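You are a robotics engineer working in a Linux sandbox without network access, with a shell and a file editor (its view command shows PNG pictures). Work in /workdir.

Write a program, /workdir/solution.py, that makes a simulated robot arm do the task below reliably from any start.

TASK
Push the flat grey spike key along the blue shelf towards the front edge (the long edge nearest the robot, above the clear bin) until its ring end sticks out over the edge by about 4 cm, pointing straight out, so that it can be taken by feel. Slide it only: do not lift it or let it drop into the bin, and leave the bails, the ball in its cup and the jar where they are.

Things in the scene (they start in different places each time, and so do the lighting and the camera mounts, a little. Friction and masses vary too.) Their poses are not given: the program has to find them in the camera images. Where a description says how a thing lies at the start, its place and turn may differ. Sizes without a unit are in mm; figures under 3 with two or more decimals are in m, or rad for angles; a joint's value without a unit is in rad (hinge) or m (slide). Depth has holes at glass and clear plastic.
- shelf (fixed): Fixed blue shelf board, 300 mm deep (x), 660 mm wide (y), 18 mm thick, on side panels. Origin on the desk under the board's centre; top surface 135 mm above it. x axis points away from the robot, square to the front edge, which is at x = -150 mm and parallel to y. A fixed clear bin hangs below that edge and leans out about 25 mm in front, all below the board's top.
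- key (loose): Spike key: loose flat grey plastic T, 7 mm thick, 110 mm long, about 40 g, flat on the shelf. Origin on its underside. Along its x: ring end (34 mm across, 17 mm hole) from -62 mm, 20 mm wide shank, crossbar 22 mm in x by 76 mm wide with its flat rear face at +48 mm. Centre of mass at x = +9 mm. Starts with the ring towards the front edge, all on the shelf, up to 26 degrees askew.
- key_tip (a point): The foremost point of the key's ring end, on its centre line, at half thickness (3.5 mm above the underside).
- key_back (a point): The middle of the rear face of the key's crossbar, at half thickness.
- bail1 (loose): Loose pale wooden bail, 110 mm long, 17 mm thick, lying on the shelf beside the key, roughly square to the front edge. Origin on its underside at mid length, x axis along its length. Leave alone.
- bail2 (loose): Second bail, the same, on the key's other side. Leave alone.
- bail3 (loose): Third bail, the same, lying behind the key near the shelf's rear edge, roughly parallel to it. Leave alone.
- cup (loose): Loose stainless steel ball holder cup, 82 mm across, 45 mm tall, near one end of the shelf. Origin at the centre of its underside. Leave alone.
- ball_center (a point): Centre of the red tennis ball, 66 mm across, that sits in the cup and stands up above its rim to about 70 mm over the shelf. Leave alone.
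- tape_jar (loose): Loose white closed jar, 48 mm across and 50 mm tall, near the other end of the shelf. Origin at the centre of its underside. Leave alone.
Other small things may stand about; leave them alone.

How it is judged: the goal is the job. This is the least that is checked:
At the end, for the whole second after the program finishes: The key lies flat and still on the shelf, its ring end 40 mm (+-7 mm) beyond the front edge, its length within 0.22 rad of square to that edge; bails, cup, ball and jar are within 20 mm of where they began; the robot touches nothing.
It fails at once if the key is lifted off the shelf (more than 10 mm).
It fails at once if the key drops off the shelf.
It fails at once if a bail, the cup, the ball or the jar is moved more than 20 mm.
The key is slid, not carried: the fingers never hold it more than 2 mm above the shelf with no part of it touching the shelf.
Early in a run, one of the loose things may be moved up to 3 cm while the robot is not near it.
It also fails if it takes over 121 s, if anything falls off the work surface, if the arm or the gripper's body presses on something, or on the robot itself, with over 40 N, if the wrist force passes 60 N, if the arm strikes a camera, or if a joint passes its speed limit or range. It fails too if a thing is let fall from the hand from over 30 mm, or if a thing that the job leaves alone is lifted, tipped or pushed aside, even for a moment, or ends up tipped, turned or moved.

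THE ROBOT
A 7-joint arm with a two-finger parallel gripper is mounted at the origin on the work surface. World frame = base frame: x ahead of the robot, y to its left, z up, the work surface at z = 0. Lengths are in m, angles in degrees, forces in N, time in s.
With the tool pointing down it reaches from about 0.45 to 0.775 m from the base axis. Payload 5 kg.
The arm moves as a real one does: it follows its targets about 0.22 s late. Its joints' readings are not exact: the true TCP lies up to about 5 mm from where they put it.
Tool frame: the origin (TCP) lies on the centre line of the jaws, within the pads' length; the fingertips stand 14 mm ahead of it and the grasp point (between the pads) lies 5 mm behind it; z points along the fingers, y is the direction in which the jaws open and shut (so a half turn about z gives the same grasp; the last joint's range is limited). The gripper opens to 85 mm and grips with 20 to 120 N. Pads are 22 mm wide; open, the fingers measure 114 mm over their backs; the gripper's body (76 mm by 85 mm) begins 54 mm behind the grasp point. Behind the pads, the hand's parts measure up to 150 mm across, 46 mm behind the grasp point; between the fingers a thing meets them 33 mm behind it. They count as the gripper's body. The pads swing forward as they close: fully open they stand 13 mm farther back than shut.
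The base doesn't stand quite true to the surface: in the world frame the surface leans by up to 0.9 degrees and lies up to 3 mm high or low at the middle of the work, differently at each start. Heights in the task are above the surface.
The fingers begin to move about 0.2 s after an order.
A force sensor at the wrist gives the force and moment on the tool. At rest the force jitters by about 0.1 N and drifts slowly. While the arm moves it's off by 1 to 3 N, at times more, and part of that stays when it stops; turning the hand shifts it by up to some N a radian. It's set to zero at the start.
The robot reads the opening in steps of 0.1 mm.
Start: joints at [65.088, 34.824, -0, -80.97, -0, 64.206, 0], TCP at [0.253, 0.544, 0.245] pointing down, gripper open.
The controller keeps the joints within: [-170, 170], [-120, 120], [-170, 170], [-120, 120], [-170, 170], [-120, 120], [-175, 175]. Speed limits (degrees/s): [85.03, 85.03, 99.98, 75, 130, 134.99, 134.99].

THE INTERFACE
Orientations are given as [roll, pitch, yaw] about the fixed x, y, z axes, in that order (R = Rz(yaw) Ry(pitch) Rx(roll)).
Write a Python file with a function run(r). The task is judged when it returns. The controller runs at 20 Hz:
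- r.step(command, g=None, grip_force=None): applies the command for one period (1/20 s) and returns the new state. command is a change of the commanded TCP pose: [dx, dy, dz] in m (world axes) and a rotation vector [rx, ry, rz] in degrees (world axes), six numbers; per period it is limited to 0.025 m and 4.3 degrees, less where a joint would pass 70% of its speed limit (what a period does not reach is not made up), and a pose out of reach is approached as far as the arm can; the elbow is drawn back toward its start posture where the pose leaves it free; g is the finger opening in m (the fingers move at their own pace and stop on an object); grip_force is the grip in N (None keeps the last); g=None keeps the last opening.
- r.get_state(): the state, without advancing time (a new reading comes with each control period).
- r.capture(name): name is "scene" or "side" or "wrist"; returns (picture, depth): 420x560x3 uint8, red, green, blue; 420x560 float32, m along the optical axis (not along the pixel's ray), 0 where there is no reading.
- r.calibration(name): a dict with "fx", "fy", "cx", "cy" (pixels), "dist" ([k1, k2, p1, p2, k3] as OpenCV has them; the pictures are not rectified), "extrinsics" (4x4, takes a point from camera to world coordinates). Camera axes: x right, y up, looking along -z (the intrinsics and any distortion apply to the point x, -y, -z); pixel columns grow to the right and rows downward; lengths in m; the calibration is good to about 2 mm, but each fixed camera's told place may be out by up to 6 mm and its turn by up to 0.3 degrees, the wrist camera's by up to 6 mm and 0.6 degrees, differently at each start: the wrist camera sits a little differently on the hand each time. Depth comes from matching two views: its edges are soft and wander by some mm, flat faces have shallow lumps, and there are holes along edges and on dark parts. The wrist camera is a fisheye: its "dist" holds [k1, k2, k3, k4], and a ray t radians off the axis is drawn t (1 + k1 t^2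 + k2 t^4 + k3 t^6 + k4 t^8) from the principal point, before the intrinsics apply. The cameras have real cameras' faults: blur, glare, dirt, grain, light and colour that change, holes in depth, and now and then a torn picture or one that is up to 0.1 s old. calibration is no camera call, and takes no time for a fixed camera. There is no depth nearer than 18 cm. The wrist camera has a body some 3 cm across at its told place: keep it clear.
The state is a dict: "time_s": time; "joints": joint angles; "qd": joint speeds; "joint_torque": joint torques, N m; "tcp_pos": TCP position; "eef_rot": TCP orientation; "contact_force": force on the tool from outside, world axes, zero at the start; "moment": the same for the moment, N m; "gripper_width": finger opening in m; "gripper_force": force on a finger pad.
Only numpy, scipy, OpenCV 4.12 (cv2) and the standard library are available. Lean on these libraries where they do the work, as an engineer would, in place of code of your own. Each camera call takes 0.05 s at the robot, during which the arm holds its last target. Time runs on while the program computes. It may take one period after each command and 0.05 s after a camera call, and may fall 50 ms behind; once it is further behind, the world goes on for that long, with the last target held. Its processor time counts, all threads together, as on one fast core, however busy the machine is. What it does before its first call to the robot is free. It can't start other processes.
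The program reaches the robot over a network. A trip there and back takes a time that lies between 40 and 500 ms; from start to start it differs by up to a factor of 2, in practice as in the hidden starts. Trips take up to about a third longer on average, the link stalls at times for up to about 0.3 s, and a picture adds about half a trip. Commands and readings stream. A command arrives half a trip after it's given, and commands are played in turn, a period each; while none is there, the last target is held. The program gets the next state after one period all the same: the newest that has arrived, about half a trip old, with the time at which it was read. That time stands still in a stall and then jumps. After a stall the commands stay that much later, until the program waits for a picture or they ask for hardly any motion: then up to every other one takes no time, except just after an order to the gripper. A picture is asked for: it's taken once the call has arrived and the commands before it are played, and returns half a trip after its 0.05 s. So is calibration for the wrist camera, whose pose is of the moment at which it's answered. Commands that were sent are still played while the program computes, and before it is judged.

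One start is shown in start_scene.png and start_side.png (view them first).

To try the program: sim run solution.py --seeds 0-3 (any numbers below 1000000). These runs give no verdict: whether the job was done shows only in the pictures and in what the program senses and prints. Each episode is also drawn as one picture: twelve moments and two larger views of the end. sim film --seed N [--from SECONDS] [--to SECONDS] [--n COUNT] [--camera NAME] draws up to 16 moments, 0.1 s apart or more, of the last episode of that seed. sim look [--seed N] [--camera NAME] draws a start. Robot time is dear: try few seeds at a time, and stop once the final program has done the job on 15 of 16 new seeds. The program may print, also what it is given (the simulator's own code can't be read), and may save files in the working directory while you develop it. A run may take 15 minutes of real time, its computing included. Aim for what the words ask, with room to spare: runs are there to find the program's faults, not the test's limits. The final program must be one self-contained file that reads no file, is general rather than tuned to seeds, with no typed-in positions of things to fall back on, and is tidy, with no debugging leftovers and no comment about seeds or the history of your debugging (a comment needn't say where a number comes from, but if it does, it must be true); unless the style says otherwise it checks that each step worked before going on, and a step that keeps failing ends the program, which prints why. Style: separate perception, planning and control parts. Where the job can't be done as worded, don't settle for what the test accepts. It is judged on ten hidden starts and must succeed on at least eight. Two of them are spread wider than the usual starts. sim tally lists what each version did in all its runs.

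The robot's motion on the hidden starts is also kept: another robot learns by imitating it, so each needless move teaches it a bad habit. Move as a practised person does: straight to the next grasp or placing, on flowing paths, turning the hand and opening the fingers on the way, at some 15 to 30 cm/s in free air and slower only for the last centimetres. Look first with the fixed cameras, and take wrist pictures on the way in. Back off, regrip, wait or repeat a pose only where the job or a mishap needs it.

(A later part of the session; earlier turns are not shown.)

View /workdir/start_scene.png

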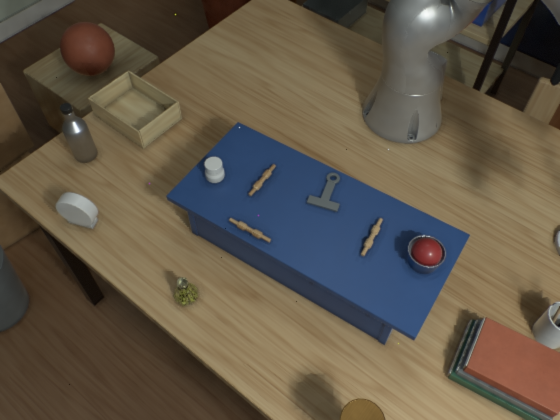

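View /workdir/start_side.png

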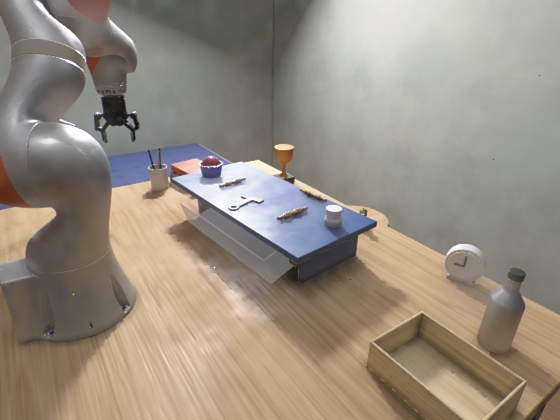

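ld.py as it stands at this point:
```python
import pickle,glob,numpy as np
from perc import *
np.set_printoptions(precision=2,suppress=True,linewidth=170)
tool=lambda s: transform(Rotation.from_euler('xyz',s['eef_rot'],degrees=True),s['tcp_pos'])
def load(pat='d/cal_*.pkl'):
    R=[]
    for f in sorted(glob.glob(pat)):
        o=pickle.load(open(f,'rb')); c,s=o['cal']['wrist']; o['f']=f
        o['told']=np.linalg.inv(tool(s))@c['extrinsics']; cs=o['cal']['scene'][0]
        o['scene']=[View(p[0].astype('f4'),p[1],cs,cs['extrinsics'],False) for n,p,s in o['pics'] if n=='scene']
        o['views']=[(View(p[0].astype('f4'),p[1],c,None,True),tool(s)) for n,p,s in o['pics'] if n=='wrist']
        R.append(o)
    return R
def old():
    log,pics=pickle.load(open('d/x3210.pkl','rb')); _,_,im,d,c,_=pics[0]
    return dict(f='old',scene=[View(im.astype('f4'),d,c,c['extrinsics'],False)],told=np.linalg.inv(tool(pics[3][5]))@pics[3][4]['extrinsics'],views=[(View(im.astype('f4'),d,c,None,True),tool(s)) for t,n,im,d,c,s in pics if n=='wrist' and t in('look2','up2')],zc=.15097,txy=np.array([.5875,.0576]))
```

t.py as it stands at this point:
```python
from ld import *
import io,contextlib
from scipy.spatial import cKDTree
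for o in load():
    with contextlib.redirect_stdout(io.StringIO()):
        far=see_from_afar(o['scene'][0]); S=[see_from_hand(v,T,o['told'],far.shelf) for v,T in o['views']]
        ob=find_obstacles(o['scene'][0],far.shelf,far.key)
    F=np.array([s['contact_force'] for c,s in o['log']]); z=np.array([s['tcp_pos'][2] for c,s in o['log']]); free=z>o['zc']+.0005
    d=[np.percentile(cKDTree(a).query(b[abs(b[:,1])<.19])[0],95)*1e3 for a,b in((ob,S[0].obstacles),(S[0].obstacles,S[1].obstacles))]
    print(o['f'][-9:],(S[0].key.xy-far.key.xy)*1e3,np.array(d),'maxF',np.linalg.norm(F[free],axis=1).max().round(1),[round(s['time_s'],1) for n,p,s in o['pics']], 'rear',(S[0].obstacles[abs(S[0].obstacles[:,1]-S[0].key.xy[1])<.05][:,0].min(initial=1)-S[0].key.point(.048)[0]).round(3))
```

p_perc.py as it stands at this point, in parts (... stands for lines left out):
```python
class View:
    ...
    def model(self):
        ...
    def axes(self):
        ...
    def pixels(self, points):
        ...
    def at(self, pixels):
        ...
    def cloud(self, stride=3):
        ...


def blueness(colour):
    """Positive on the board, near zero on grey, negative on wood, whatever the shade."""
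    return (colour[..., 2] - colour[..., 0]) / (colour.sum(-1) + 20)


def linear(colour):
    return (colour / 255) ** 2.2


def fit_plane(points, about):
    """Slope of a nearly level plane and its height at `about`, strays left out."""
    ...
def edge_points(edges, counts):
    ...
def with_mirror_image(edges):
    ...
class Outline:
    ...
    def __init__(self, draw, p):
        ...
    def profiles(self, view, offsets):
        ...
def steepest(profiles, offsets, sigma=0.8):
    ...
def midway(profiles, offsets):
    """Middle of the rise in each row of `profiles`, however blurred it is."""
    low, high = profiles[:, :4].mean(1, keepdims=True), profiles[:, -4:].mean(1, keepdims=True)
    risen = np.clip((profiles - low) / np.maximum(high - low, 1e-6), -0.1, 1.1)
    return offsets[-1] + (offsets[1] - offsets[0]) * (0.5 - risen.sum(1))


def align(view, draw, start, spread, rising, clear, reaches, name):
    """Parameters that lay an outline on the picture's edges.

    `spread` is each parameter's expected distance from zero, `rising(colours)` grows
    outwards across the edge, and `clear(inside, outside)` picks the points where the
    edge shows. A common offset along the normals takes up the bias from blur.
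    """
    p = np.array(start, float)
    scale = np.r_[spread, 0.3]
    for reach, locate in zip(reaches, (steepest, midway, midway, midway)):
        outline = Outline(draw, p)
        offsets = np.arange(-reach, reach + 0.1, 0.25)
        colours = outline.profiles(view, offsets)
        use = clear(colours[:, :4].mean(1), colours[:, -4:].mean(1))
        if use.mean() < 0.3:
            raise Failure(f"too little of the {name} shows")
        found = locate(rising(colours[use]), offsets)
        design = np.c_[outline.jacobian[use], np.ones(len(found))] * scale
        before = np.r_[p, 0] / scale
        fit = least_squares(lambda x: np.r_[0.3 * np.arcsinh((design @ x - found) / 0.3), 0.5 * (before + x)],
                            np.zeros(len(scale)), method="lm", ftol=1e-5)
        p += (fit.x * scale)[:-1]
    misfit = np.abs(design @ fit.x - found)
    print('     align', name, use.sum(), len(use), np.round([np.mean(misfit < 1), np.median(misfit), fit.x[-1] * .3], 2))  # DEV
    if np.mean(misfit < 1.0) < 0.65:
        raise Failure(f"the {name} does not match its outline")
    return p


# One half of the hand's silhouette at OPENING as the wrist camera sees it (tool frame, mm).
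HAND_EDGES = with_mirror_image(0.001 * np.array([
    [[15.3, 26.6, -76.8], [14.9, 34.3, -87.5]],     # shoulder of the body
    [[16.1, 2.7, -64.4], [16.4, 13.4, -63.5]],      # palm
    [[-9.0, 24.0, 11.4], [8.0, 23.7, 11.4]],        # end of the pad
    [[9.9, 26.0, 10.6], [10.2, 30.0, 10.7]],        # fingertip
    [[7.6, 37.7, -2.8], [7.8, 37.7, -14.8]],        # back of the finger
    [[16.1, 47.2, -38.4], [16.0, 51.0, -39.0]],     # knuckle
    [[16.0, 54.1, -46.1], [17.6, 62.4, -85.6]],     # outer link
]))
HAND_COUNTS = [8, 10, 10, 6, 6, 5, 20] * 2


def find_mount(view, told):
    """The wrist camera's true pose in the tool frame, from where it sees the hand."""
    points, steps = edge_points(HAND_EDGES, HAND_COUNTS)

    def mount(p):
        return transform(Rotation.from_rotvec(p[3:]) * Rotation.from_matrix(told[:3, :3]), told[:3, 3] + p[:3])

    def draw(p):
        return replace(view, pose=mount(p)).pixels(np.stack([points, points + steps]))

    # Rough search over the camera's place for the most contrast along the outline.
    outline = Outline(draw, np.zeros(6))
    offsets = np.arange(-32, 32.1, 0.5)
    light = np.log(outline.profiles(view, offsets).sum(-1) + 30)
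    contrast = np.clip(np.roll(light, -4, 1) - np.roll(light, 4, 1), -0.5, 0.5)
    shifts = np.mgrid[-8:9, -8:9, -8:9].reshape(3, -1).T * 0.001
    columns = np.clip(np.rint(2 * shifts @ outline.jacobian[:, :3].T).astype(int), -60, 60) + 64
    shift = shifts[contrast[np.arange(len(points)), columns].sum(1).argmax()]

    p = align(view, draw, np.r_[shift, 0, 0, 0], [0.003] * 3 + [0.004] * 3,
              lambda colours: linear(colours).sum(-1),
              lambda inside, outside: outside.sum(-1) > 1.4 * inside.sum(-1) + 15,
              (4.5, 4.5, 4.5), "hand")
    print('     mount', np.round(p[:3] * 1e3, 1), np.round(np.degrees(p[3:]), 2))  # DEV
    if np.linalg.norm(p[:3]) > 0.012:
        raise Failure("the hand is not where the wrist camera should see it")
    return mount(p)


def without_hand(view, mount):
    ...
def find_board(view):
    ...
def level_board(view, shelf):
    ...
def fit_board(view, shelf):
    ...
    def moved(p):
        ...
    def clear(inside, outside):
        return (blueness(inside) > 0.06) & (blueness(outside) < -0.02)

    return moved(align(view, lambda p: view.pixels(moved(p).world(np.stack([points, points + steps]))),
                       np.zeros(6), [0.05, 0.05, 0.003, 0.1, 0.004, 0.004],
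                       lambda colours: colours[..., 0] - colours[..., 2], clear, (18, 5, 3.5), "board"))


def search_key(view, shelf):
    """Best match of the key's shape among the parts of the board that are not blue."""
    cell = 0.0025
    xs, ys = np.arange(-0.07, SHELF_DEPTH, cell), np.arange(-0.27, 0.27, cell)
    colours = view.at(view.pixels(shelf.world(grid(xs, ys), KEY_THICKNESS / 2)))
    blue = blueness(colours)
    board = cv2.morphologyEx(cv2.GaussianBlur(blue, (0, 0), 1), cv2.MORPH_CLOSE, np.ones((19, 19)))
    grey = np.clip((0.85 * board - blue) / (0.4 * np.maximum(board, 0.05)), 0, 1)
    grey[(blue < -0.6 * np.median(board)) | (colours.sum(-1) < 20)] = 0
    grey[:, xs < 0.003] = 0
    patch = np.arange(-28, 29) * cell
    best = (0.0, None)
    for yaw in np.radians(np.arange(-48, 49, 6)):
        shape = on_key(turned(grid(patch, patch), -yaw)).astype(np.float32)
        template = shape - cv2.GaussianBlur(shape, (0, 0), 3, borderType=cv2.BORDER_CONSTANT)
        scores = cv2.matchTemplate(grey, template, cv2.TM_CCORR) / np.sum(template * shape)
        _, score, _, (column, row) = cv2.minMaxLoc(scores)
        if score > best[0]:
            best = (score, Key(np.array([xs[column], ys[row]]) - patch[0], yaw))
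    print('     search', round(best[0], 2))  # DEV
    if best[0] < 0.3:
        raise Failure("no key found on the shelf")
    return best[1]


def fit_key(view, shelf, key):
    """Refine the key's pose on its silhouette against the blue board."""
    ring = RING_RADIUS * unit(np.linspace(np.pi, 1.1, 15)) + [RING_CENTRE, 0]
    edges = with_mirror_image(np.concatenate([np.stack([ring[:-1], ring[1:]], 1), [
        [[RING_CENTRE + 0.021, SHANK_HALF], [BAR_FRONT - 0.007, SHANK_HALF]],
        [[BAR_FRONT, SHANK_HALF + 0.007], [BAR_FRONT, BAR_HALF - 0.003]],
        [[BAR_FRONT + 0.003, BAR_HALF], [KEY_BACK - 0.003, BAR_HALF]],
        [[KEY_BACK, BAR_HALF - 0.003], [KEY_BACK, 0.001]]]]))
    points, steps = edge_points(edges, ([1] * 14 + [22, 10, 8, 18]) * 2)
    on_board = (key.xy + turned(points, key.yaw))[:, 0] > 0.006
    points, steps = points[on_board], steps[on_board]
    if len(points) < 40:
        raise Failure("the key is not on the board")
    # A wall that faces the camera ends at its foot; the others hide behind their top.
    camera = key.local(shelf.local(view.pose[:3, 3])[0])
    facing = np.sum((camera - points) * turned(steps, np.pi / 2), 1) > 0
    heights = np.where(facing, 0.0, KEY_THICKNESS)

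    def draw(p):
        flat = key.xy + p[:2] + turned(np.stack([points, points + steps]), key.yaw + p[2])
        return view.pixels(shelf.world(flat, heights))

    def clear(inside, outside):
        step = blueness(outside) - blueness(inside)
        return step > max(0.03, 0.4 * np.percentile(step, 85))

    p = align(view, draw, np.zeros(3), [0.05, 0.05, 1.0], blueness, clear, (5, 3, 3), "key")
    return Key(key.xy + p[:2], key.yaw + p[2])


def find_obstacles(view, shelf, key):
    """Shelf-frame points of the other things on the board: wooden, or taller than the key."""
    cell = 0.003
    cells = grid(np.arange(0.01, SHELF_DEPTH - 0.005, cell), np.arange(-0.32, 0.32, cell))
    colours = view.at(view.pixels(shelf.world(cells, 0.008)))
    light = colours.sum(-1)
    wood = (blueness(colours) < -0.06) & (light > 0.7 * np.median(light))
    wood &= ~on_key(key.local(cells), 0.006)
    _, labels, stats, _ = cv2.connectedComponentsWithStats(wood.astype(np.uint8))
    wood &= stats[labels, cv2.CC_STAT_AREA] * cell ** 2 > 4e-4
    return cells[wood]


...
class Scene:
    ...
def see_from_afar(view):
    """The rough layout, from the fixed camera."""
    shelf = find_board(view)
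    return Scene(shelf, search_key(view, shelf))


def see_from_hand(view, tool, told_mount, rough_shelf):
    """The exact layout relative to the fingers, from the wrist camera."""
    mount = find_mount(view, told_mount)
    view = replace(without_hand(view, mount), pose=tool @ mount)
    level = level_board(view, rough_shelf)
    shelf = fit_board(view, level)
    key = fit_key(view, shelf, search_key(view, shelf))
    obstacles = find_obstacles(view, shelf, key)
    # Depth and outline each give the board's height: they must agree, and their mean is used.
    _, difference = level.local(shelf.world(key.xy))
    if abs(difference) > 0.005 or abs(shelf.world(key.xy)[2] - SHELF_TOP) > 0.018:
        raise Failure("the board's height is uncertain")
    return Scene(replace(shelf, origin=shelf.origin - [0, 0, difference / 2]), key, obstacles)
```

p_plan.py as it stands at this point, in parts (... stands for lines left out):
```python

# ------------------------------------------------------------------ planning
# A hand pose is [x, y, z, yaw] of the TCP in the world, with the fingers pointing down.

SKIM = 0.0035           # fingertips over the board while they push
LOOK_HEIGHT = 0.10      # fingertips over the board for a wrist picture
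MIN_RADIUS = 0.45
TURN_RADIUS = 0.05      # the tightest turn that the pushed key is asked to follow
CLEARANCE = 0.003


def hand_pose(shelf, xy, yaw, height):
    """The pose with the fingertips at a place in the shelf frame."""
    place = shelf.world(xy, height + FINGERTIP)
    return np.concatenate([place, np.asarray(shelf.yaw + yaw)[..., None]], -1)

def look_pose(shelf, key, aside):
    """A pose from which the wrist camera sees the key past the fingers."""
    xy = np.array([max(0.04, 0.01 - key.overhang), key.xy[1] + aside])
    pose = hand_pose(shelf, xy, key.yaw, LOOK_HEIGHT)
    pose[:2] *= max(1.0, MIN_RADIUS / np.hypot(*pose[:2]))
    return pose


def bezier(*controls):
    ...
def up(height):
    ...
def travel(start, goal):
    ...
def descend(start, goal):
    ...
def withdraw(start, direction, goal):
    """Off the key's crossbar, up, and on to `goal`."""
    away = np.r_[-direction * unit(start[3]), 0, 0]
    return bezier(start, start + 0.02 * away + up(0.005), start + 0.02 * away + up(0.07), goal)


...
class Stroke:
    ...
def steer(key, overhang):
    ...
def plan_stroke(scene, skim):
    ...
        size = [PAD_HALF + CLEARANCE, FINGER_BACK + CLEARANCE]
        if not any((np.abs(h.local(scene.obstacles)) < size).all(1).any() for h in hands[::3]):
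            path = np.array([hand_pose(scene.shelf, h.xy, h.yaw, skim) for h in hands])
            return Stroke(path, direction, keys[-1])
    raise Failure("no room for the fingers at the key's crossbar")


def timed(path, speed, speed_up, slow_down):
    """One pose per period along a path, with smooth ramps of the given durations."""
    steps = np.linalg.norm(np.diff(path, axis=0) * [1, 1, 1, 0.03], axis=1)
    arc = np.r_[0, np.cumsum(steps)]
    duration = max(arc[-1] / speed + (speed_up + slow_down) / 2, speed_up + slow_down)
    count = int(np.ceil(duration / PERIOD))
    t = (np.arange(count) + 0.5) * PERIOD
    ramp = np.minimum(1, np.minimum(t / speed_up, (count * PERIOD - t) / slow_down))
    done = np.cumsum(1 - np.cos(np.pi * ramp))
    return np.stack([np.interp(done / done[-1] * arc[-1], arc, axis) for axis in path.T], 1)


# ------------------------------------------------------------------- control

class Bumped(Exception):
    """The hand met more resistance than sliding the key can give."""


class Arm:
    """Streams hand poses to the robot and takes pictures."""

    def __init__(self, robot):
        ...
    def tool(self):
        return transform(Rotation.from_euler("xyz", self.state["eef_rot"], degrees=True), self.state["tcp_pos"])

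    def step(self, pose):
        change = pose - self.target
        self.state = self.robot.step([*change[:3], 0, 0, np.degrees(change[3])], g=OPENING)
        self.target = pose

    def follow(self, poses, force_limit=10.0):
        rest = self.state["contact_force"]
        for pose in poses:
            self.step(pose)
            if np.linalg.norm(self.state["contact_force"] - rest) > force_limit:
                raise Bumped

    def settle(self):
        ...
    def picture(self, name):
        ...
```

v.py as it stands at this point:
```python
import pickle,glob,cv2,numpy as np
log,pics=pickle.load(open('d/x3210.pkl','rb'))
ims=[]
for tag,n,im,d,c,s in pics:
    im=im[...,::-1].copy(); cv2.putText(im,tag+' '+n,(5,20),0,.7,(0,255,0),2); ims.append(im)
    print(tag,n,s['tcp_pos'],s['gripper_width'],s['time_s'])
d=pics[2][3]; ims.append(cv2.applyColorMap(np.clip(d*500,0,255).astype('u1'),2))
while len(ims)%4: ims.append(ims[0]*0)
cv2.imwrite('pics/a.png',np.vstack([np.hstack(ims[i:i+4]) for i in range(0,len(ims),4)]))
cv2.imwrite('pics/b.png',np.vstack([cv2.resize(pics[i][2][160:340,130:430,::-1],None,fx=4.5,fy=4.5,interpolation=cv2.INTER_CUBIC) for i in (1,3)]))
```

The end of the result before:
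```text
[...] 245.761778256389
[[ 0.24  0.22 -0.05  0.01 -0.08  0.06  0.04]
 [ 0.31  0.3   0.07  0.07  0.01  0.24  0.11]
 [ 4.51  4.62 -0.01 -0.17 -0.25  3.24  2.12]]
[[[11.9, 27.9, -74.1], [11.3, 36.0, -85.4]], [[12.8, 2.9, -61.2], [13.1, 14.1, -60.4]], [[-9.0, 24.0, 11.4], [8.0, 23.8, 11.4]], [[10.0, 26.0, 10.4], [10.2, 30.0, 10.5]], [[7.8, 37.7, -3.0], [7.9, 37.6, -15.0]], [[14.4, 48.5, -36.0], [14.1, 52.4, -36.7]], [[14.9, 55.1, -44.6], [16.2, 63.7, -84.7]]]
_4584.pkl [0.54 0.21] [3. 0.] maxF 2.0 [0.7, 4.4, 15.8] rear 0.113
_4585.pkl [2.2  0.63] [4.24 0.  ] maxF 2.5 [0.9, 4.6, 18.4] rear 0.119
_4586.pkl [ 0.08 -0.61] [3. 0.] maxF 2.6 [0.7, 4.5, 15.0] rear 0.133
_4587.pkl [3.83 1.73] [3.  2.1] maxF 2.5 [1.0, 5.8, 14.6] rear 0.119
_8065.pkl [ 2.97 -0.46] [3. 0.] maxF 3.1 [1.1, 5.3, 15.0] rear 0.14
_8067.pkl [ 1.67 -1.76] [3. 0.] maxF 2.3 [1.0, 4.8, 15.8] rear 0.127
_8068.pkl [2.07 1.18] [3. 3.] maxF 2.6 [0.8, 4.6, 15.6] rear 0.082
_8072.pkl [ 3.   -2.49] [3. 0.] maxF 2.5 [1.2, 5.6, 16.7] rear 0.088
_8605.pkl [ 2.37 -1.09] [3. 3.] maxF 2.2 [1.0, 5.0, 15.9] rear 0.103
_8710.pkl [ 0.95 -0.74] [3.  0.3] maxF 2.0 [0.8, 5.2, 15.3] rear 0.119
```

```bash
cd /workdir; python3 - <<'E'
s=open('p_perc.py').read()
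a=s.index('    [[15.3, 26.6'); b=s.index(']))\nHAND_COUNTS')
s=s[:a]+'''    [[11.9, 27.9, -74.1], [11.3, 36.0, -85.4]],     # shoulder of the body
    [[12.8, 2.9, -61.2], [13.1, 14.1, -60.4]],      # palm
    [[-9.0, 24.0, 11.4], [8.0, 23.8, 11.4]],        # end of the pad
    [[10.0, 26.0, 10.4], [10.2, 30.0, 10.5]],       # fingertip
    [[7.8, 37.7, -3.0], [7.9, 37.6, -15.0]],        # back of the finger
    [[14.4, 48.5, -36.0], [14.1, 52.4, -36.7]],     # knuckle
    [[14.9, 55.1, -44.6], [16.2, 63.7, -84.7]],     # outer link
'''+s[b:]
s=s.replace("zip(reaches, (steepest, midway, midway, midway))","zip(reaches, (steepest, midway, midway))")
s=s.replace("Shelf-frame points of the other things on the board: wooden, or taller than the key.","Shelf-frame points of the bails and other warm-coloured things on the board.")
s=s.replace("""    edge shows. A common""","""    edge shows. `reaches` are the search distances (pixels) of three passes. A common""").replace("A common offset along the normals takes up the bias from blur.","A common\n    offset along the normals takes up the bias from blur.")
open('p_perc.py','w').write(s)
s=open('p_plan.py').read()
s=s.replace('''def timed(path, speed, speed_up, slow_down):
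    """One pose per period along a path, with smooth ramps of the given durations."""
    steps = np.linalg.norm(np.diff(path, axis=0) * [1, 1, 1, 0.03], axis=1)
''','''def elbow_bend(path):
    """The elbow's angle along a path; it turns fast where the arm is nearly straight."""
    span = np.hypot(np.hypot(path[:, 0], path[:, 1]), path[:, 2] + WRIST_TO_TCP - SHOULDER_HEIGHT)
    if span.max() > 0.99 * ARM_LENGTH:
        raise Failure("the pose is out of reach")
    return 2 * np.arccos(span / ARM_LENGTH)


def timed(path, speed, speed_up, slow_down):
    """One pose per period along a path, with smooth ramps of the given durations."""
    change = np.abs(np.diff(path, axis=0))
    steps = np.max([np.linalg.norm(change[:, :3], axis=1), change[:, 3] * speed / TURN_RATE,
                    np.abs(np.diff(elbow_bend(path))) * speed / ELBOW_RATE], 0)
''')
s=s.replace("MIN_RADIUS = 0.45\n","MIN_RADIUS = 0.45       # of the TCP from the base axis\n").replace("CLEARANCE = 0.003\n","""CLEARANCE = 0.003       # to the things that are left alone
SHOULDER_HEIGHT, ARM_LENGTH, WRIST_TO_TCP = 0.36, 0.82, 0.286
TURN_RATE, ELBOW_RATE = 1.1, 0.7
""")
s=s.replace('''    def follow(self, poses, force_limit=10.0):
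''','''    def follow(self, poses, force_limit=np.inf):
''')
s=s.replace('raise Bumped\n','raise Bumped("the hand bumped into something")\n').replace("class Bumped(Exception)","class Bumped(Failure)")
s=s.replace('''    """Off the key's crossbar, up, and on to `goal`."""''','''    """Off the key's crossbar (straight up if `direction` is 0), and on to `goal`."""''')
open('p_plan.py','w').write(s)
E
cat > p_job.py <<'E'

# ----------------------------------------------------------------------- job

MAX_STROKES = 5


def survey(arm):
    """The rough layout, before the arm moves."""
    for _ in range(4):
        try:
            return see_from_afar(arm.picture("scene"))
        except Failure as failure:
            reason = failure
    raise Failure(f"fixed camera: {reason}")


def inspect(arm, shelf, key):
    """The exact layout. A poor picture is taken again, then from aside to shift any glare."""
    for aside in (None, None, -0.06, 0.09, -0.12):
        if aside is not None:
            arm.follow(timed(travel(arm.target, look_pose(shelf, key, aside)), 0.2, 0.4, 0.4), 20.0)
        arm.settle()
        view = arm.picture("wrist")
        try:
            return see_from_hand(view, arm.tool, arm.told_mount, shelf)
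        except Failure as failure:
            reason = failure
            print(f"Poor wrist picture: {reason}.")
    raise Failure(f"wrist camera: {reason}")


def slide(arm, shelf, stroke):
    """Carry out a stroke and rise to look at the key. False if the fingers bumped."""
    approach = timed(descend(arm.target, stroke.path[0]), 0.2, 0.35, 0.7)
    push = timed(stroke.path, 0.09, 0.4, 0.7)
    direction = stroke.direction
    try:
        arm.follow([*approach, *push, push[-1]], force_limit=10.0)
    except Bumped:
        direction = 0
    arm.follow(timed(withdraw(arm.target, direction, look_pose(shelf, stroke.result, 0.0)), 0.2, 0.35, 0.45))
    return direction != 0


def is_placed(key):
    return abs(key.overhang - OVERHANG) < OVERHANG_TOLERANCE and abs(key.yaw) < SKEW_TOLERANCE


def place_key(arm):
    rough = survey(arm)
    arm.follow(timed(travel(arm.target, look_pose(rough.shelf, rough.key, 0.03)), 0.28, 0.5, 0.6), 20.0)
    scene = inspect(arm, rough.shelf, rough.key)
    skim = SKIM
    for _ in range(MAX_STROKES):
        if is_placed(scene.key):
            break
        before = scene.key
        stroke = plan_stroke(scene, skim)
        smooth = slide(arm, scene.shelf, stroke)
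        scene = inspect(arm, scene.shelf, stroke.result)
        planned, moved = (abs(key.overhang - before.overhang) for key in (stroke.result, scene.key))
        if not smooth:
            print("The fingers bumped; the next stroke goes higher.")
            skim += 0.002
        elif planned > 0.01 and moved < 0.5 * planned:
            print("The fingers passed over the key; the next stroke goes lower.")
            skim -= 0.002
    outcome = f"overhang {1000 * scene.key.overhang:.1f} mm, skew {scene.key.yaw:.3f} rad"
    if not is_placed(scene.key):
        raise Failure(f"the key is not in place after {MAX_STROKES} strokes ({outcome})")
    print(f"Done: {outcome}.")


def run(r):
    try:
        place_key(Arm(r))
    except Failure as failure:
        print(f"Stopped: {failure}.")
E
cat > build.sh <<'E'
cat p_head.py p_perc.py > perc.py
cat perc.py p_plan.py p_job.py | grep -v '# DEV' > solution.py
E
sh build.sh; cat > st.py <<'E'
import ld, numpy as np, cv2
from solution import *
np.set_printoptions(precision=1,suppress=True,linewidth=170)
rng=np.random.default_rng(0)
R=ld.load()
def tear(c):
    c=c.copy(); r=rng.integers(100,330); c[r:]=np.roll(c[r:],rng.choice([-1,1])*rng.integers(3,20),1); return c
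def glare(c):
    y,x=np.mgrid[:420,:560]; g=np.exp(-((x-rng.uniform(230,350))**2+(y-rng.uniform(140,250))**2)/2/35**2)[...,None]*1.0
    return (np.clip((c/255)**2.2+g,0,1)**(1/2.2)*255).astype('f4')
F={'none':lambda c:c,'dark':lambda c:np.clip(c*.55+rng.normal(0,5,c.shape),0,255).astype('f4'),'bright':lambda c:np.clip(c*1.4,0,255),'warm':lambda c:np.clip(c*np.float32([1.12,1,.86]),0,255),'cool':lambda c:np.clip(c*np.float32([.88,1,1.14]),0,255),'blur':lambda c:cv2.GaussianBlur(c,(0,0),1.3),'tear':tear,'glare':glare}
V=lambda v,f:View(f(v.colour),v.depth,v.lens,v.pose,v.fisheye)
base={}
for nm,f in F.items():
    E=[];bad=[]
    for i,o in enumerate(R):
        if nm=='none': base[i]=see_from_afar(V(o['scene'][0],f))
        try:
            a=see_from_afar(V(o['scene'][0],f)); d=np.abs(a.shelf.world(a.key.xy)-base[i].shelf.world(base[i].key.xy)).max()
            if d>.01: bad.append('far off %.3f'%d)
        except Failure as e: bad.append('far '+str(e))
        for j,(v,T) in enumerate(o['views']):
            try:
                s=see_from_hand(V(v,f),T,o['told'],base[i].shelf)
                q=np.r_[s.shelf.world(s.key.point(.07)),s.key.overhang,s.key.yaw]*1e3
                if j==0: plan_stroke(s,.0035)
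                E.append(q-base.setdefault((i,j),q))
            except Failure as e: bad.append((i,j,str(e)))
    print(nm,'rms',np.sqrt(np.mean(np.square(E),0)),'max',np.abs(E).max(0),bad)
E
OMP_NUM_THREADS=1 python3 st.py
```

```text
none rms [0. 0. 0. 0. 0.] max [0. 0. 0. 0. 0.] []
dark rms [0.3 0.3 0.2 0.2 3. ] max [0.6 0.6 0.3 0.5 7.7] []
bright rms [0.1 0.1 0.2 0.1 0.3] max [0.3 0.2 0.4 0.3 0.8] []
warm rms [0.  0.1 0.1 0.1 0.2] max [0.  0.1 0.2 0.2 0.2] ['far no key found on the shelf', (0, 0, 'too little of the board shows'), (0, 1, 'too little of the board shows'), 'far no key found on the shelf', (2, 0, 'no key found on the shelf'), (2, 1, 'no key found on the shelf'), (3, 0, 'no key found on the shelf'), (3, 1, 'no key found on the shelf'), (4, 0, 'no key found on the shelf'), (4, 1, 'no key found on the shelf'), 'far no key found on the shelf', 'far no key found on the shelf', (6, 0, 'no key found on the shelf'), (6, 1, 'no key found on the shelf'), (7, 0, 'no key found on the shelf'), (7, 1, 'no key found on the shelf'), 'far no key found on the shelf', (8, 0, 'no key found on the shelf'), (8, 1, 'no key found on the shelf'), (9, 0, 'no key found on the shelf'), (9, 1, 'no key found on the shelf')]
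cool rms [0.1 0.1 0.1 0.1 0.2] max [0.2 0.2 0.3 0.3 0.5] [(5, 0, 'too little of the board shows')]
blur rms [0.2 0.1 0.1 0.1 1.5] max [0.6 0.3 0.4 0.5 5.6] []
tear rms [ 1.7  7.   1.2  1.  10.2] max [ 3.7 14.3  2.5  2.7 24.4] [(1, 1, 'the hand does not match its outline'), (2, 0, 'the hand does not match its outline'), 'far off 0.031', (4, 0, "the board's height is uncertain"), 'far off 0.035', (7, 1, 'the hand does not match its outline'), 'far off 0.019', (9, 1, 'the hand does not match its outline')]
glare rms [0.8 1.9 0.2 0.8 8.6] max [ 2.   6.5  0.6  1.8 24.7] [(1, 1, 'no key found on the shelf'), (4, 0, 'too little of the key shows'), 'far no key found on the shelf', (5, 1, 'no key found on the shelf'), (6, 1, 'no key found on the shelf'), (8, 1, 'no key found on the shelf'), (9, 1, 'no key found on the shelf')]
```

```bash
cd /workdir; cat > t.py <<'E'
from ld import *
from scipy.ndimage import median_filter
def spike(c):
    g=cv2.blur(c.sum(-1),(5,1)); d=np.abs(np.diff(g,axis=0)).mean(1); r=d/median_filter(d,9,mode='nearest'); return round(float(r[8:-8].max()),2),int(r[8:-8].argmax()+8)
for o in load():
    L=[]
    for v in o['scene']+[replace(v,pose=T@o['told']) for v,T in o['views']]:
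        P,C=v.cloud(); r=np.log((C[:,2]+1)/(C[:,0]+1)); a,b=abs(P[:,2]-.135)<.025,abs(P[:,2])<.025
        c=v.colour.copy(); c[230:]=np.roll(c[230:],4,1)
        L.append((np.array([np.median(r[a]),np.median(r[b])]),int(b.sum()),spike(v.colour),spike(c)[0]))
    print(*L)
for f in glob.glob('d/g*'):
    o=pickle.load(open(f,'rb')); print([spike(o[n][0][0].astype('f4')) for n in ('scene','side','wrist')],spike(o['scene2'][0].astype('f4')))
print([spike(p[2].astype('f4')) for p in pickle.load(open('d/x3210.pkl','rb'))[1]])
E
python3 t.py
```

```bash
cd /workdir; cat > g2.py <<'E'
import numpy as np,pickle
def run(r):
    pickle.dump([(n,)+tuple(r.capture(n)) for n in ['wrist','scene']*25],open('/workdir/d/burst.pkl','wb'))
E
sim run g2.py --seeds 11; cat > t4.py <<'E'
import pickle,numpy as np,cv2
from scipy.ndimage import median_filter
B=pickle.load(open('d/burst.pkl','rb'))
def spike(c):
    g=cv2.blur(c.sum(-1),(5,1)); d=np.abs(np.diff(g,axis=0)).mean(1); r=d/median_filter(d,9,mode='nearest'); return round(float(r[8:-8].max()),2),int(r[8:-8].argmax()+8)
o=[]
for k in (0,1):
    I=np.array([b[1] for b in B[k::2]]).astype('f4'); M=np.median(I,0); e=[np.abs(cv2.blur(i-M,(3,3))).mean((1,2)).max() for i in I]
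    print(np.round(e,1),[spike(i)[0] for i in I]); w=I[np.argmax(e)]; o.append(np.hstack([w,np.abs(w-M)*3]))
cv2.imwrite('pics/a.png',np.vstack(o)[...,::-1])
E
python3 t4.py
```

```text
(array([ 0.62, -0.48], dtype=float32), 12392, (1.5, 285), 3.05) (array([ 0.37, -0.46], dtype=float32), 260, (1.68, 29), 2.87) (array([ 0.36, -0.39], dtype=float32), 453, (1.89, 242), 3.08)
(array([ 0.69, -0.43], dtype=float32), 12683, (1.43, 137), 3.54) (array([ 0.57, -0.39], dtype=float32), 434, (1.72, 47), 1.72) (array([ 0.57, -0.39], dtype=float32), 545, (1.46, 293), 2.01)
(array([ 0.6, -0.5], dtype=float32), 12506, (1.48, 165), 3.08) (array([ 0.56, -0.41], dtype=float32), 328, (1.56, 165), 2.14) (array([ 0.56, -0.4 ], dtype=float32), 550, (1.98, 44), 2.26)
(array([ 0.69, -0.48], dtype=float32), 12615, (1.5, 270), 3.61) (array([ 0.52, -0.4 ], dtype=float32), 431, (1.65, 138), 2.74) (array([ 0.53, -0.39], dtype=float32), 582, (1.98, 195), 2.95)
(array([ 0.72, -0.48], dtype=float32), 12465, (1.65, 205), 2.3) (array([ 0.52, -0.41], dtype=float32), 337, (1.45, 28), 1.79) (array([ 0.54, -0.42], dtype=float32), 470, (1.53, 42), 1.62)
(array([ 0.64, -0.51], dtype=float32), 13048, (1.31, 403), 3.04) (array([ 0.65, -0.3 ], dtype=float32), 1164, (1.58, 45), 2.32) (array([ 0.65, -0.3 ], dtype=float32), 804, (1.69, 238), 2.32)
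(array([ 0.48, -0.46], dtype=float32), 12736, (1.63, 401), 3.37) (array([ 0.44, -0.37], dtype=float32), 611, (2.36, 400), 2.35) (array([ 0.46, -0.29], dtype=float32), 617, (2.44, 396), 2.44)
(array([ 0.66, -0.42], dtype=float32), 12668, (1.45, 405), 4.3) (array([ 0.49, -0.43], dtype=float32), 966, (2.19, 29), 3.1) (array([ 0.49, -0.42], dtype=float32), 1000, (2.01, 29), 3.48)
(array([ 0.54, -0.54], dtype=float32), 12619, (1.66, 89), 3.03) (array([ 0.52, -0.39], dtype=float32), 1254, (1.55, 293), 3.27) (array([ 0.51, -0.4 ], dtype=float32), 689, (1.81, 106), 3.45)
(array([ 0.7 , -0.51], dtype=float32), 13425, (1.81, 309), 3.17) (array([ 0.55, -0.34], dtype=float32), 1284, (1.77, 93), 3.01) (array([ 0.53, -0.38], dtype=float32), 943, (1.94, 198), 2.73)
[(1.43, 137), (1.74, 75), (1.65, 78)] (1.41, 137)
[(1.52, 285), (2.64, 217), (1.82, 78)] (1.51, 285)
[(2.1, 340), (2.63, 125), (2.38, 77)] (1.75, 248)
[(2.1, 340), (1.72, 397), (2.15, 39), (2.27, 38), (1.7, 34), (2.23, 405), (1.84, 406), (1.85, 125), (1.97, 28), (1.55, 363), (1.94, 118), (2.46, 33)]
```

```text
seed 11: stopped at 29.37 s: the program stopped with an error, or used up its computing time (29.37 s)
  peaks (forces smoothed over 0.04 s; joint_speed as a share of its limit): {'wrist_N': 0.03, 'joint_speed': 0.0}
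  printed:
    Traceback (most recent call last):
      File "/workdir/g2.py", line 3, in run
        pickle.dump([(n,)+tuple(r.capture(n)) for n in ['wrist','scene']*25],open('/workdir/d/burst.pkl','wb'))
        ~~~~~~~~~~~^^^^^^^^^^^^^^^^^^^^^^^^^^^^^^^^^^^^^^^^^^^^^^^^^^^^^^^^^^^^^^^^^^^^^^^^^^^^^^^^^^^^^^^^^^^^
    OSError: [Errno 27] File too large
1 run
Traceback (most recent call last):
  File "/workdir/t4.py", line 3, in <module>
    B=pickle.load(open('d/burst.pkl','rb'))
_pickle.UnpicklingError: pickle data was truncated
```

```bash
cd /workdir; ls -la d/burst.pkl; python3 - <<'E'
s=open('t4.py').read()
s=s.replace("B=pickle.load(open('d/burst.pkl','rb'))","""import pickletools
B=[]
try:
    for op,a,_ in pickletools.genops(open('d/burst.pkl','rb')):
        if isinstance(a,(bytes,bytearray)) and len(a)==705600: B.append((0,np.frombuffer(a,'u1').reshape(420,560,3)))
except Exception as e: print(len(B),e)""")
open('t4.py','w').write(s)
E
python3 t4.py
```

View /workdir/pics/a.png

```text
-rw-r--r-- 1 agent agent 67108864 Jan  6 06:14 d/burst.pkl
41 expected 940800 bytes in a bytes4, but only 543093 remain
[3.4 3.4 4.1 3.1 3.4 2.9 2.7 3.4 3.5 3.1 3.3 3.1 2.9 3.  3.2 3.2 3.  3.5
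 3.  3.1 3.1] [2.16, 2.27, 2.0, 2.16, 1.96, 2.02, 2.16, 2.2, 2.06, 2.02, 2.23, 1.98, 2.11, 2.1, 2.08, 2.23, 2.05, 2.03, 2.0, 1.88, 2.26]
[0.2 0.2 0.2 0.2 0.2 0.2 0.2 0.2 0.2 0.2 0.2 0.2 0.2 0.2 0.2 0.2 0.2 0.2
 0.2 0.2] [1.41, 1.39, 1.42, 1.41, 1.41, 1.39, 1.41, 1.39, 1.38, 1.39, 1.41, 1.39, 1.4, 1.41, 1.39, 1.39, 1.41, 1.37, 1.39, 1.4]
[ WARN:0@1.741] global loadsave.cpp:1063 imwrite_ Unsupported depth image for selected encoder is fallbacked to CV_8U.
```

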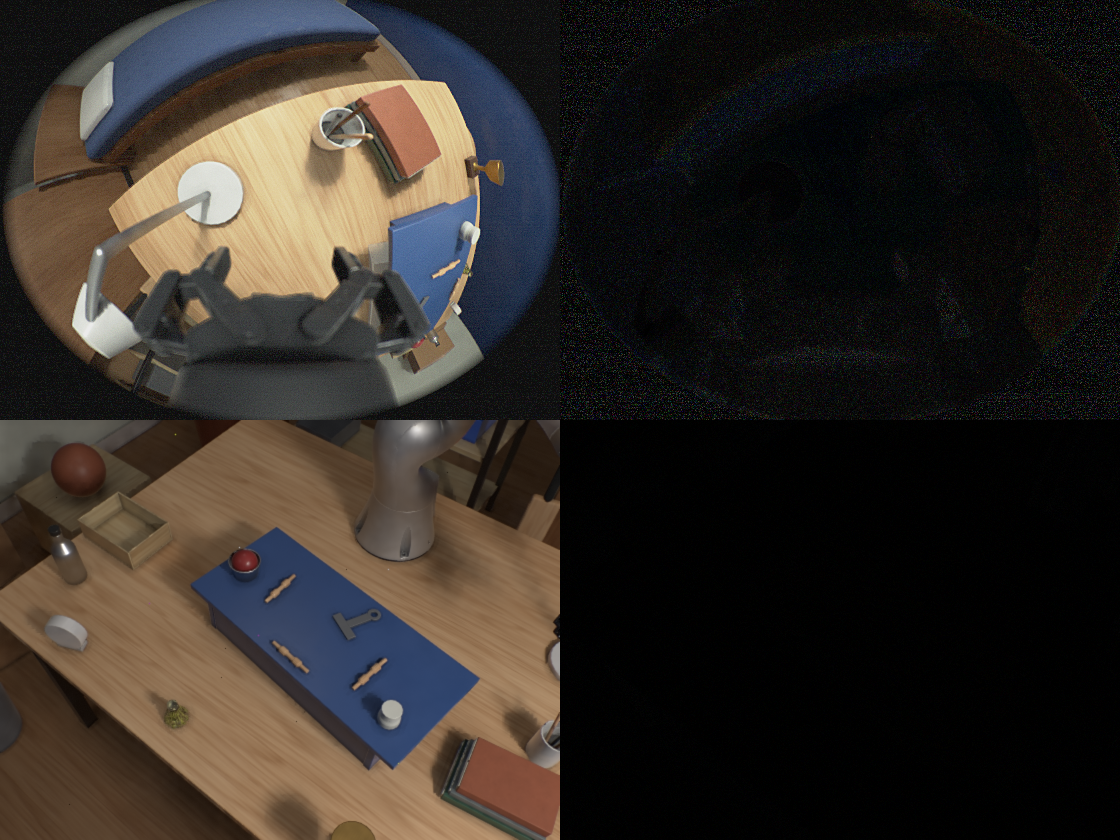

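```bash
cd /workdir; python3 - <<'E'
s=open('p_perc.py').read()
s=s.replace('''def linear(colour):''','''def balanced(view):
    """The view without its colour cast: grey lies about midway between board and desk."""
    points, colours = view.cloud(stride=4)
    tint = np.log((colours[:, 2] + 1) / (colours[:, 0] + 1))
    board, desk = (tint[np.abs(points[:, 2] - z) < 0.025] for z in (SHELF_TOP, 0.0))
    if min(len(board), len(desk)) < 50:
        return view
    cast = np.clip((np.median(board) + np.median(desk)) / 2 - 0.07, -0.4, 0.4)
    return replace(view, colour=view.colour * np.exp([cast / 2, 0, -cast / 2], dtype=np.float32))


def linear(colour):''')
s=s.replace('''    shelf = find_board(view)
    return Scene(shelf, search_key(view, shelf))''','''    view = balanced(view)
    shelf = find_board(view)
    return Scene(shelf, search_key(view, shelf))''')
s=s.replace("view = replace(without_hand(view, mount), pose=tool @ mount)","view = balanced(replace(without_hand(view, mount), pose=tool @ mount))")
s=s.replace("if np.linalg.norm(p[:3]) > 0.012:","if np.linalg.norm(p[:3]) > 0.009 or np.linalg.norm(p[3:]) > 0.025:")
s=s.replace('''    if best[0] < 0.3:
        raise Failure("no key found on the shelf")
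    return best[1]''','''    return best[1]''').replace("best = (0.0, None)","best = (0.25, None)")
s=s.replace('''"""Best match of the key's shape among the parts of the board that are not blue."""''','''"""Best match of the key's shape among the grey parts of the board, or None."""''')
s=s.replace('''    key = fit_key(view, shelf, search_key(view, shelf))
''','''    key = search_key(view, shelf)
    if key is None:
        raise Failure("no key found on the shelf")
    key = fit_key(view, shelf, key)
''')
open('p_perc.py','w').write(s)
s=open('p_plan.py').read()
s=s.replace('''    """A pose from which the wrist camera sees the key past the fingers."""
    xy = np.array([max(0.04, 0.01 - key.overhang), key.xy[1] + aside])
    pose = hand_pose(shelf, xy, key.yaw, LOOK_HEIGHT)
''','''    """A pose from which the wrist camera sees the key, or else the board, past the fingers."""
    xy, yaw = np.array([0.04, aside]), 0.0
    if key is not None:
        xy, yaw = xy + [max(0.0, -key.overhang - 0.03), key.xy[1]], key.yaw
    pose = hand_pose(shelf, xy, yaw, LOOK_HEIGHT)
''')
open('p_plan.py','w').write(s)
E
sh build.sh; sed -i 's/a=see_from_afar(V(o\[.scene.\]\[0\],f)); d=np/a=see_from_afar(V(o["scene"][0],f)); d=1 if a.key is None else np/' st.py; OMP_NUM_THREADS=1 python3 st.py
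cat > mk.sh <<'E'
# recorder around the unchanged solution
(cat solution.py p_rec.py; cat <<'X'
TAG='fin'
_run=run
def run(r):
    r=Rec(r)
    try: _run(r)
    finally: r.dump()
X
) > rec.py
E
sh mk.sh; sim run rec.py --seeds 20-23
```

```text
none rms [0. 0. 0. 0. 0.] max [0. 0. 0. 0. 0.] []
dark rms [0.3 0.3 0.2 0.2 3.2] max [0.6 0.6 0.3 0.5 7.7] []
bright rms [0.1 0.1 0.2 0.1 0.3] max [0.3 0.2 0.5 0.3 0.6] []
warm rms [0.1 0.  0.  0.  0.1] max [0.2 0.2 0.1 0.  0.2] []
cool rms [0.1 0.1 0.  0.  0.1] max [0.2 0.1 0.1 0.  0.4] []
blur rms [0.2 0.1 0.2 0.1 1.5] max [0.6 0.3 0.4 0.5 5.6] []
tear rms [1.3 5.8 0.5 0.4 3.3] max [ 2.8 14.3  1.   0.9  9.3] [(0, 1, 'the hand is not where the wrist camera should see it'), (1, 0, 'the hand is not where the wrist camera should see it'), (1, 1, 'the hand does not match its outline'), (2, 0, 'the hand does not match its outline'), (3, 1, 'the hand is not where the wrist camera should see it'), 'far off 0.030', (4, 0, "the board's height is uncertain"), 'far off 0.035', (5, 1, 'the hand is not where the wrist camera should see it'), (6, 0, 'the hand is not where the wrist camera should see it'), (7, 1, 'the hand does not match its outline'), 'far off 0.019', (9, 0, 'the hand is not where the wrist camera should see it'), (9, 1, 'the hand does not match its outline')]
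glare rms [31.8 66.5  0.5 39.2 51.9] max [ 97.2 202.1   1.8 120.6 177.6] [(4, 0, 'too little of the key shows'), 'far off 0.194', (6, 1, 'no key found on the shelf'), (8, 1, 'no key found on the shelf'), (9, 1, 'too little of the key shows')]
seed 20: ran (12.12 s, 0.1 s of it while the program computed)
  peaks (forces smoothed over 0.04 s; joint_speed as a share of its limit): {'wrist_N': 2.38, 'joint_speed': 0.35}
  printed:
    /workdir/d/fin_16143_15773.pkl
    Done: overhang 40.9 mm, skew -0.005 rad.
seed 21: ran (12.35 s, 0.06 s of it while the program computed)
  peaks (forces smoothed over 0.04 s; joint_speed as a share of its limit): {'wrist_N': 1.49, 'joint_speed': 0.39}
  printed:
    /workdir/d/fin_16143_15779.pkl
    Done: overhang 40.6 mm, skew 0.007 rad.
seed 22: ran (13.02 s)
  peaks (forces smoothed over 0.04 s; joint_speed as a share of its limit): {'wrist_N': 1.44, 'joint_speed': 0.45}
  printed:
    /workdir/d/fin_16142_15775.pkl
    Done: overhang 39.3 mm, skew 0.006 rad.
seed 23: ran (12.22 s, 0.06 s of it while the program computed)
  peaks (forces smoothed over 0.04 s; joint_speed as a share of its limit): {'wrist_N': 1.45, 'joint_speed': 0.34}
  printed:
    /workdir/d/fin_16143_15778.pkl
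    Done: overhang 40.4 mm, skew -0.000 rad.
seed 20 drawn, picture: /workdir/pics/film_20_20.png
seed 21 drawn, picture: /workdir/pics/film_20_21.png
seed 22 drawn, picture: /workdir/pics/film_20_22.png
seed 23 drawn, picture: /workdir/pics/film_20_23.png
4 run
```

```bash
cd /workdir; python3 - <<'E'
s=open('p_perc.py').read()
s=s.replace("clear, reaches, name):","clear, reaches, share, name):")
s=s.replace("if use.mean() < 0.3:","if use.mean() < share:")
s=s.replace("if np.mean(misfit < 1.0) < 0.65:","if np.sum(misfit < 1.0) < max(0.7 * len(found), share * len(use)):")
s=s.replace('(4.5, 4.5, 4.5), "hand"','(4.5, 4.5, 4.5), 0.3, "hand"').replace('3.5), "board"','3.5), 0.35, "board"').replace('(5, 3, 3), "key"','(5, 3, 3), 0.6, "key"')
a=s.index("    `spread` is each"); b=s.index('    """\n    p = np.array(start')
s=s[:a]+'''    `spread` is each parameter's expected distance from zero, `rising(colours)` grows
    outwards across the edge, and `clear(inside, outside)` picks the points where the
    edge shows. `reaches` are the search distances (pixels) of three passes, after which
    `share` of the outline must match. A common offset along the normals takes up the
    bias from blur.
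'''+s[b:]
open('p_perc.py','w').write(s)
E
sh build.sh; sed -i "s/R=ld.load()/R=ld.load('d\/[cf][ai][ln]_*.pkl')/; s/'glare':glare}/'glare':glare,'glare2':glare,'glare3':glare}/" st.py; OMP_NUM_THREADS=1 python3 st.py | cut -c1-900
```

View /workdir/pics/film_20_22.png

```text
none rms [0. 0. 0. 0. 0.] max [0. 0. 0. 0. 0.] []
dark rms [0.3 0.3 0.2 0.2 3.2] max [0.6 0.6 0.4 0.5 7.7] []
bright rms [0.1 0.1 0.2 0.1 0.4] max [0.3 0.2 0.8 0.6 2. ] []
warm rms [0.1 0.  0.  0.  0.1] max [0.2 0.2 0.1 0.1 0.3] []
cool rms [0.1 0.  0.  0.  0.1] max [0.2 0.1 0.1 0.  0.4] []
blur rms [0.3 0.1 0.1 0.2 1.4] max [0.6 0.3 0.4 0.5 5.6] []
tear rms [1.2 5.1 0.6 0.6 8.9] max [ 4.7 12.8  1.7  2.3 29.2] [(1, 0, 'the hand does not match its outline'), 'far off 0.020', (2, 0, 'the key does not match its outline'), 'far off 0.024', (3, 1, 'the hand does not match its outline'), 'far off 0.029', (5, 0, 'the hand is not where the wrist camera should see it'), (5, 1, 'the hand is not where the wrist camera should see it'), 'far off 0.033', (9, 1, 'the hand is not where the wrist camera should see it'), (11, 0, 'too little of the key shows'), (11, 1, 'the hand is not where the wrist camera should see it'), 'far off 0.033', (13, 0, 'the hand does not match its outline')]
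glare rms [0.5 0.7 0.1 0.4 5. ] max [ 0.9  1.1  0.2  0.9 10.8] [(0, 0, 'too little of the key shows'), (0, 1, 'no key found on the shelf'), (1, 0, 'too little of the key shows'), (1, 1, 'too little of the key shows'), (2, 0, 'too little of the key shows'), (2, 1, 'too little of the key shows'), (3, 0, 'too little of the key shows'), 'far off 0.192', (5, 0, 'too little of the key shows'), (5, 1, 'too little of the key shows'), 'far off 0.151', (6, 0, 'too little of the key shows'), (6, 1, 'too little of the key shows'), (7, 0, 'too little of the key shows'), (7, 1, 'too little of the key shows'), 'far off 0.200', (10, 0, 'too little of the key shows'), 'far off 0.122', (11, 0, 'too little of the key shows'), (11, 1, 'too little of the key shows'), (12, 0, 'too little of the key shows'), 'far off 0.215', (13, 0, 'too little of the key shows'), (13, 1, 'too little of the key shows')]
glare2 rms [0.5 0.6 0.2 0.4 3.1] max [1.  1.  0.3 1.  8. ] [(0, 0, 'too little of the key shows'), (0, 1, 'no key found on the shelf'), (1, 0, 'too little of the key shows'), (1, 1, 'too little of the key shows'), (2, 0, 'too little of the key shows'), (2, 1, 'too little of the key shows'), (3, 0, 'too little of the key shows'), (4, 0, 'too little of the key shows'), (4, 1, 'too little of the hand shows'), (5, 1, 'too little of the key shows'), 'far off 0.152', (6, 1, 'too little of the key shows'), (7, 0, 'too little of the key shows'), 'far off 0.108', (10, 0, 'too little of the key shows'), (10, 1, 'too little of the key shows'), (11, 0, 'too little of the key shows'), (11, 1, 'too little of the key shows'), (12, 0, 'too little of the key shows'), (12, 1, 'too little of the key shows'), (13, 0, 'too little of the key shows'), (13, 1, 'too little of the key shows')]
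glare3 rms [0.4 0.3 0.3 0.3 2.4] max [0.6 0.5 0.5 0.6 4.3] [(0, 0, 'too little of the key shows'), (0, 1, 'no key found on the shelf'), (1, 0, 'too little of the key shows'), (1, 1, 'the hand does not match its outline'), (2, 0, 'too little of the key shows'), (2, 1, 'too little of the key shows'), (3, 1, 'too little of the key shows'), (4, 0, 'too little of the key shows'), (4, 1, 'too little of the key shows'), 'far off 0.194', (5, 0, 'too little of the key shows'), (5, 1, 'too little of the key shows'), (6, 0, 'too little of the key shows'), (6, 1, 'too little of the key shows'), 'far off 0.153', (7, 0, 'too little of the key shows'), (7, 1, 'too little of the key shows'), (8, 1, 'too little of the key shows'), (9, 0, 'too little of the key shows'), (9, 1, 'no key found on the shelf'), (10, 0, 'too little of the key shows'), (10, 1, 'too little of the key shows'), 'far off 0.125', (11
```

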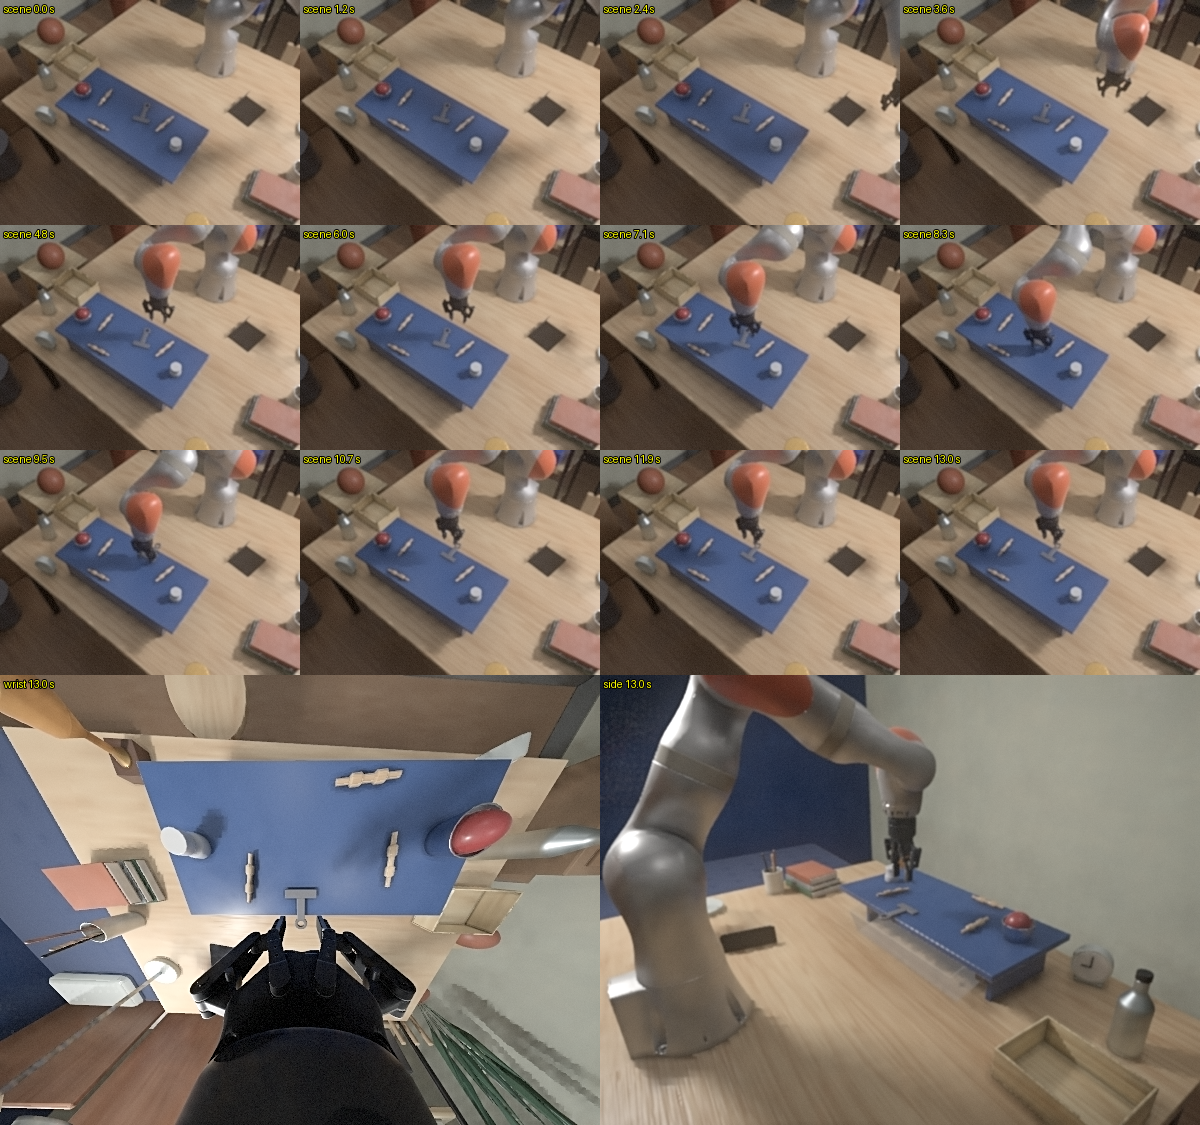

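```bash
cd /workdir; python3 - <<'E'
s=open('p_perc.py').read()
s=s.replace("def search_key(view, shelf):","def search_key(view, shelf, min_score):").replace("best = (0.25, None)","best = (min_score, None)")
s=s.replace("Scene(shelf, search_key(view, shelf))","Scene(shelf, search_key(view, shelf, 0.45))").replace("key = search_key(view, shelf)\n","key = search_key(view, shelf, 0.25)\n")
open('p_perc.py','w').write(s)
E
sed -i 's/(None, None, -0.06, 0.09, -0.12)/(None, None, -0.08, 0.12, -0.15)/' p_job.py; sh build.sh
common='
_ps=plan_stroke; N=[0]
def plan_stroke(scene,skim):
    global OVERHANG
    N[0]+=1; print("stroke",N[0],"from",round(scene.key.overhang*1e3,1),round(scene.key.yaw,3),"skim",skim)
    return fault(scene,skim) if N[0]==1 else _ps(scene,skim)
'
(cat solution.py; echo "$common"; echo 'SKIM=.0082
fault=_ps') > fA.py
(cat solution.py; echo "$common"; echo 'SKIM=-.0006
fault=_ps') > fB.py
(cat solution.py; echo "$common"; echo 'def fault(scene,skim):
    global OVERHANG
    OVERHANG=.051; s=_ps(scene,skim); OVERHANG=.04; return s
_sh=see_from_hand; M=[0]
def see_from_hand(*a):
    M[0]+=1; s=_sh(*a)
    if M[0]<=4: print(s.key.overhang); raise Failure("injected")
    return s') > fC.py
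(cat solution.py; echo "$common"; echo 'def fault(scene,skim):
    sh=scene.shelf; k=scene.key; a=.4
    s2=replace(sh,yaw=sh.yaw+a,origin=sh.world([0,k.xy[1]])); k2=Key(s2.local(sh.world(k.xy))[0],k.yaw-a)
    s2=replace(s2,origin=s2.world([0,k2.xy[1]])*1); s2=replace(s2,origin=s2.world([(-sh.local(s2.origin)[0][0]*.5),0])); k2=Key(s2.local(sh.world(k.xy))[0],k.yaw-a)
    return _ps(Scene(s2,k2,s2.local(sh.world(scene.obstacles))[0]),skim)') > fD.py
sim run fA.py --seeds 20; sim run fB.py --seeds 21; sim run fC.py --seeds 23; sim run fD.py --seeds 22
```

```text
seed 20: ran (17.35 s)
  peaks (forces smoothed over 0.04 s; joint_speed as a share of its limit): {'wrist_N': 2.38, 'joint_speed': 0.35}
  printed:
    stroke 1 from -41.7 0.44 skim 0.0082
    The fingers passed over the key; the next stroke goes lower.
    stroke 2 from -41.3 0.438 skim 0.006200000000000001
    Done: overhang 37.8 mm, skew -0.009 rad.
seed 20 drawn, picture: /workdir/pics/film_21_20.png
1 run
seed 21: ran (16.73 s)
  peaks (forces smoothed over 0.04 s; joint_speed as a share of its limit): {'wrist_N': 18.98, 'joint_speed': 0.38}
  printed:
    stroke 1 from -51.8 -0.351 skim -0.0006
    The fingers bumped; the next stroke goes higher.
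    stroke 2 from -17.5 -0.196 skim 0.0014000000000000002
    Done: overhang 40.2 mm, skew 0.004 rad.
seed 21 drawn, picture: /workdir/pics/film_22_21.png
1 run
seed 23: ran (15.52 s)
  peaks (forces smoothed over 0.04 s; joint_speed as a share of its limit): {'wrist_N': 1.45, 'joint_speed': 0.34}
  printed:
    -0.05106383934190404
    Poor wrist picture: injected.
    -0.05107258273912475
    Poor wrist picture: injected.
    -0.052033351344903396
    Poor wrist picture: injected.
    -0.050889556488200705
    Poor wrist picture: injected.
    Poor wrist picture: too little of the key shows.
    Stopped: wrist camera: too little of the key shows.
seed 23 drawn, picture: /workdir/pics/film_23_23.png
1 run
seed 22: ran (23.11 s)
  peaks (forces smoothed over 0.04 s; joint_speed as a share of its limit): {'wrist_N': 1.44, 'joint_speed': 0.45}
  printed:
    stroke 1 from -41.3 0.303 skim 0.0035
    stroke 2 from 28.2 0.403 skim 0.0035
    stroke 3 from -1.9 0.029 skim 0.0035
    Done: overhang 39.3 mm, skew 0.008 rad.
seed 22 drawn, picture: /workdir/pics/film_24_22.png
1 run
```

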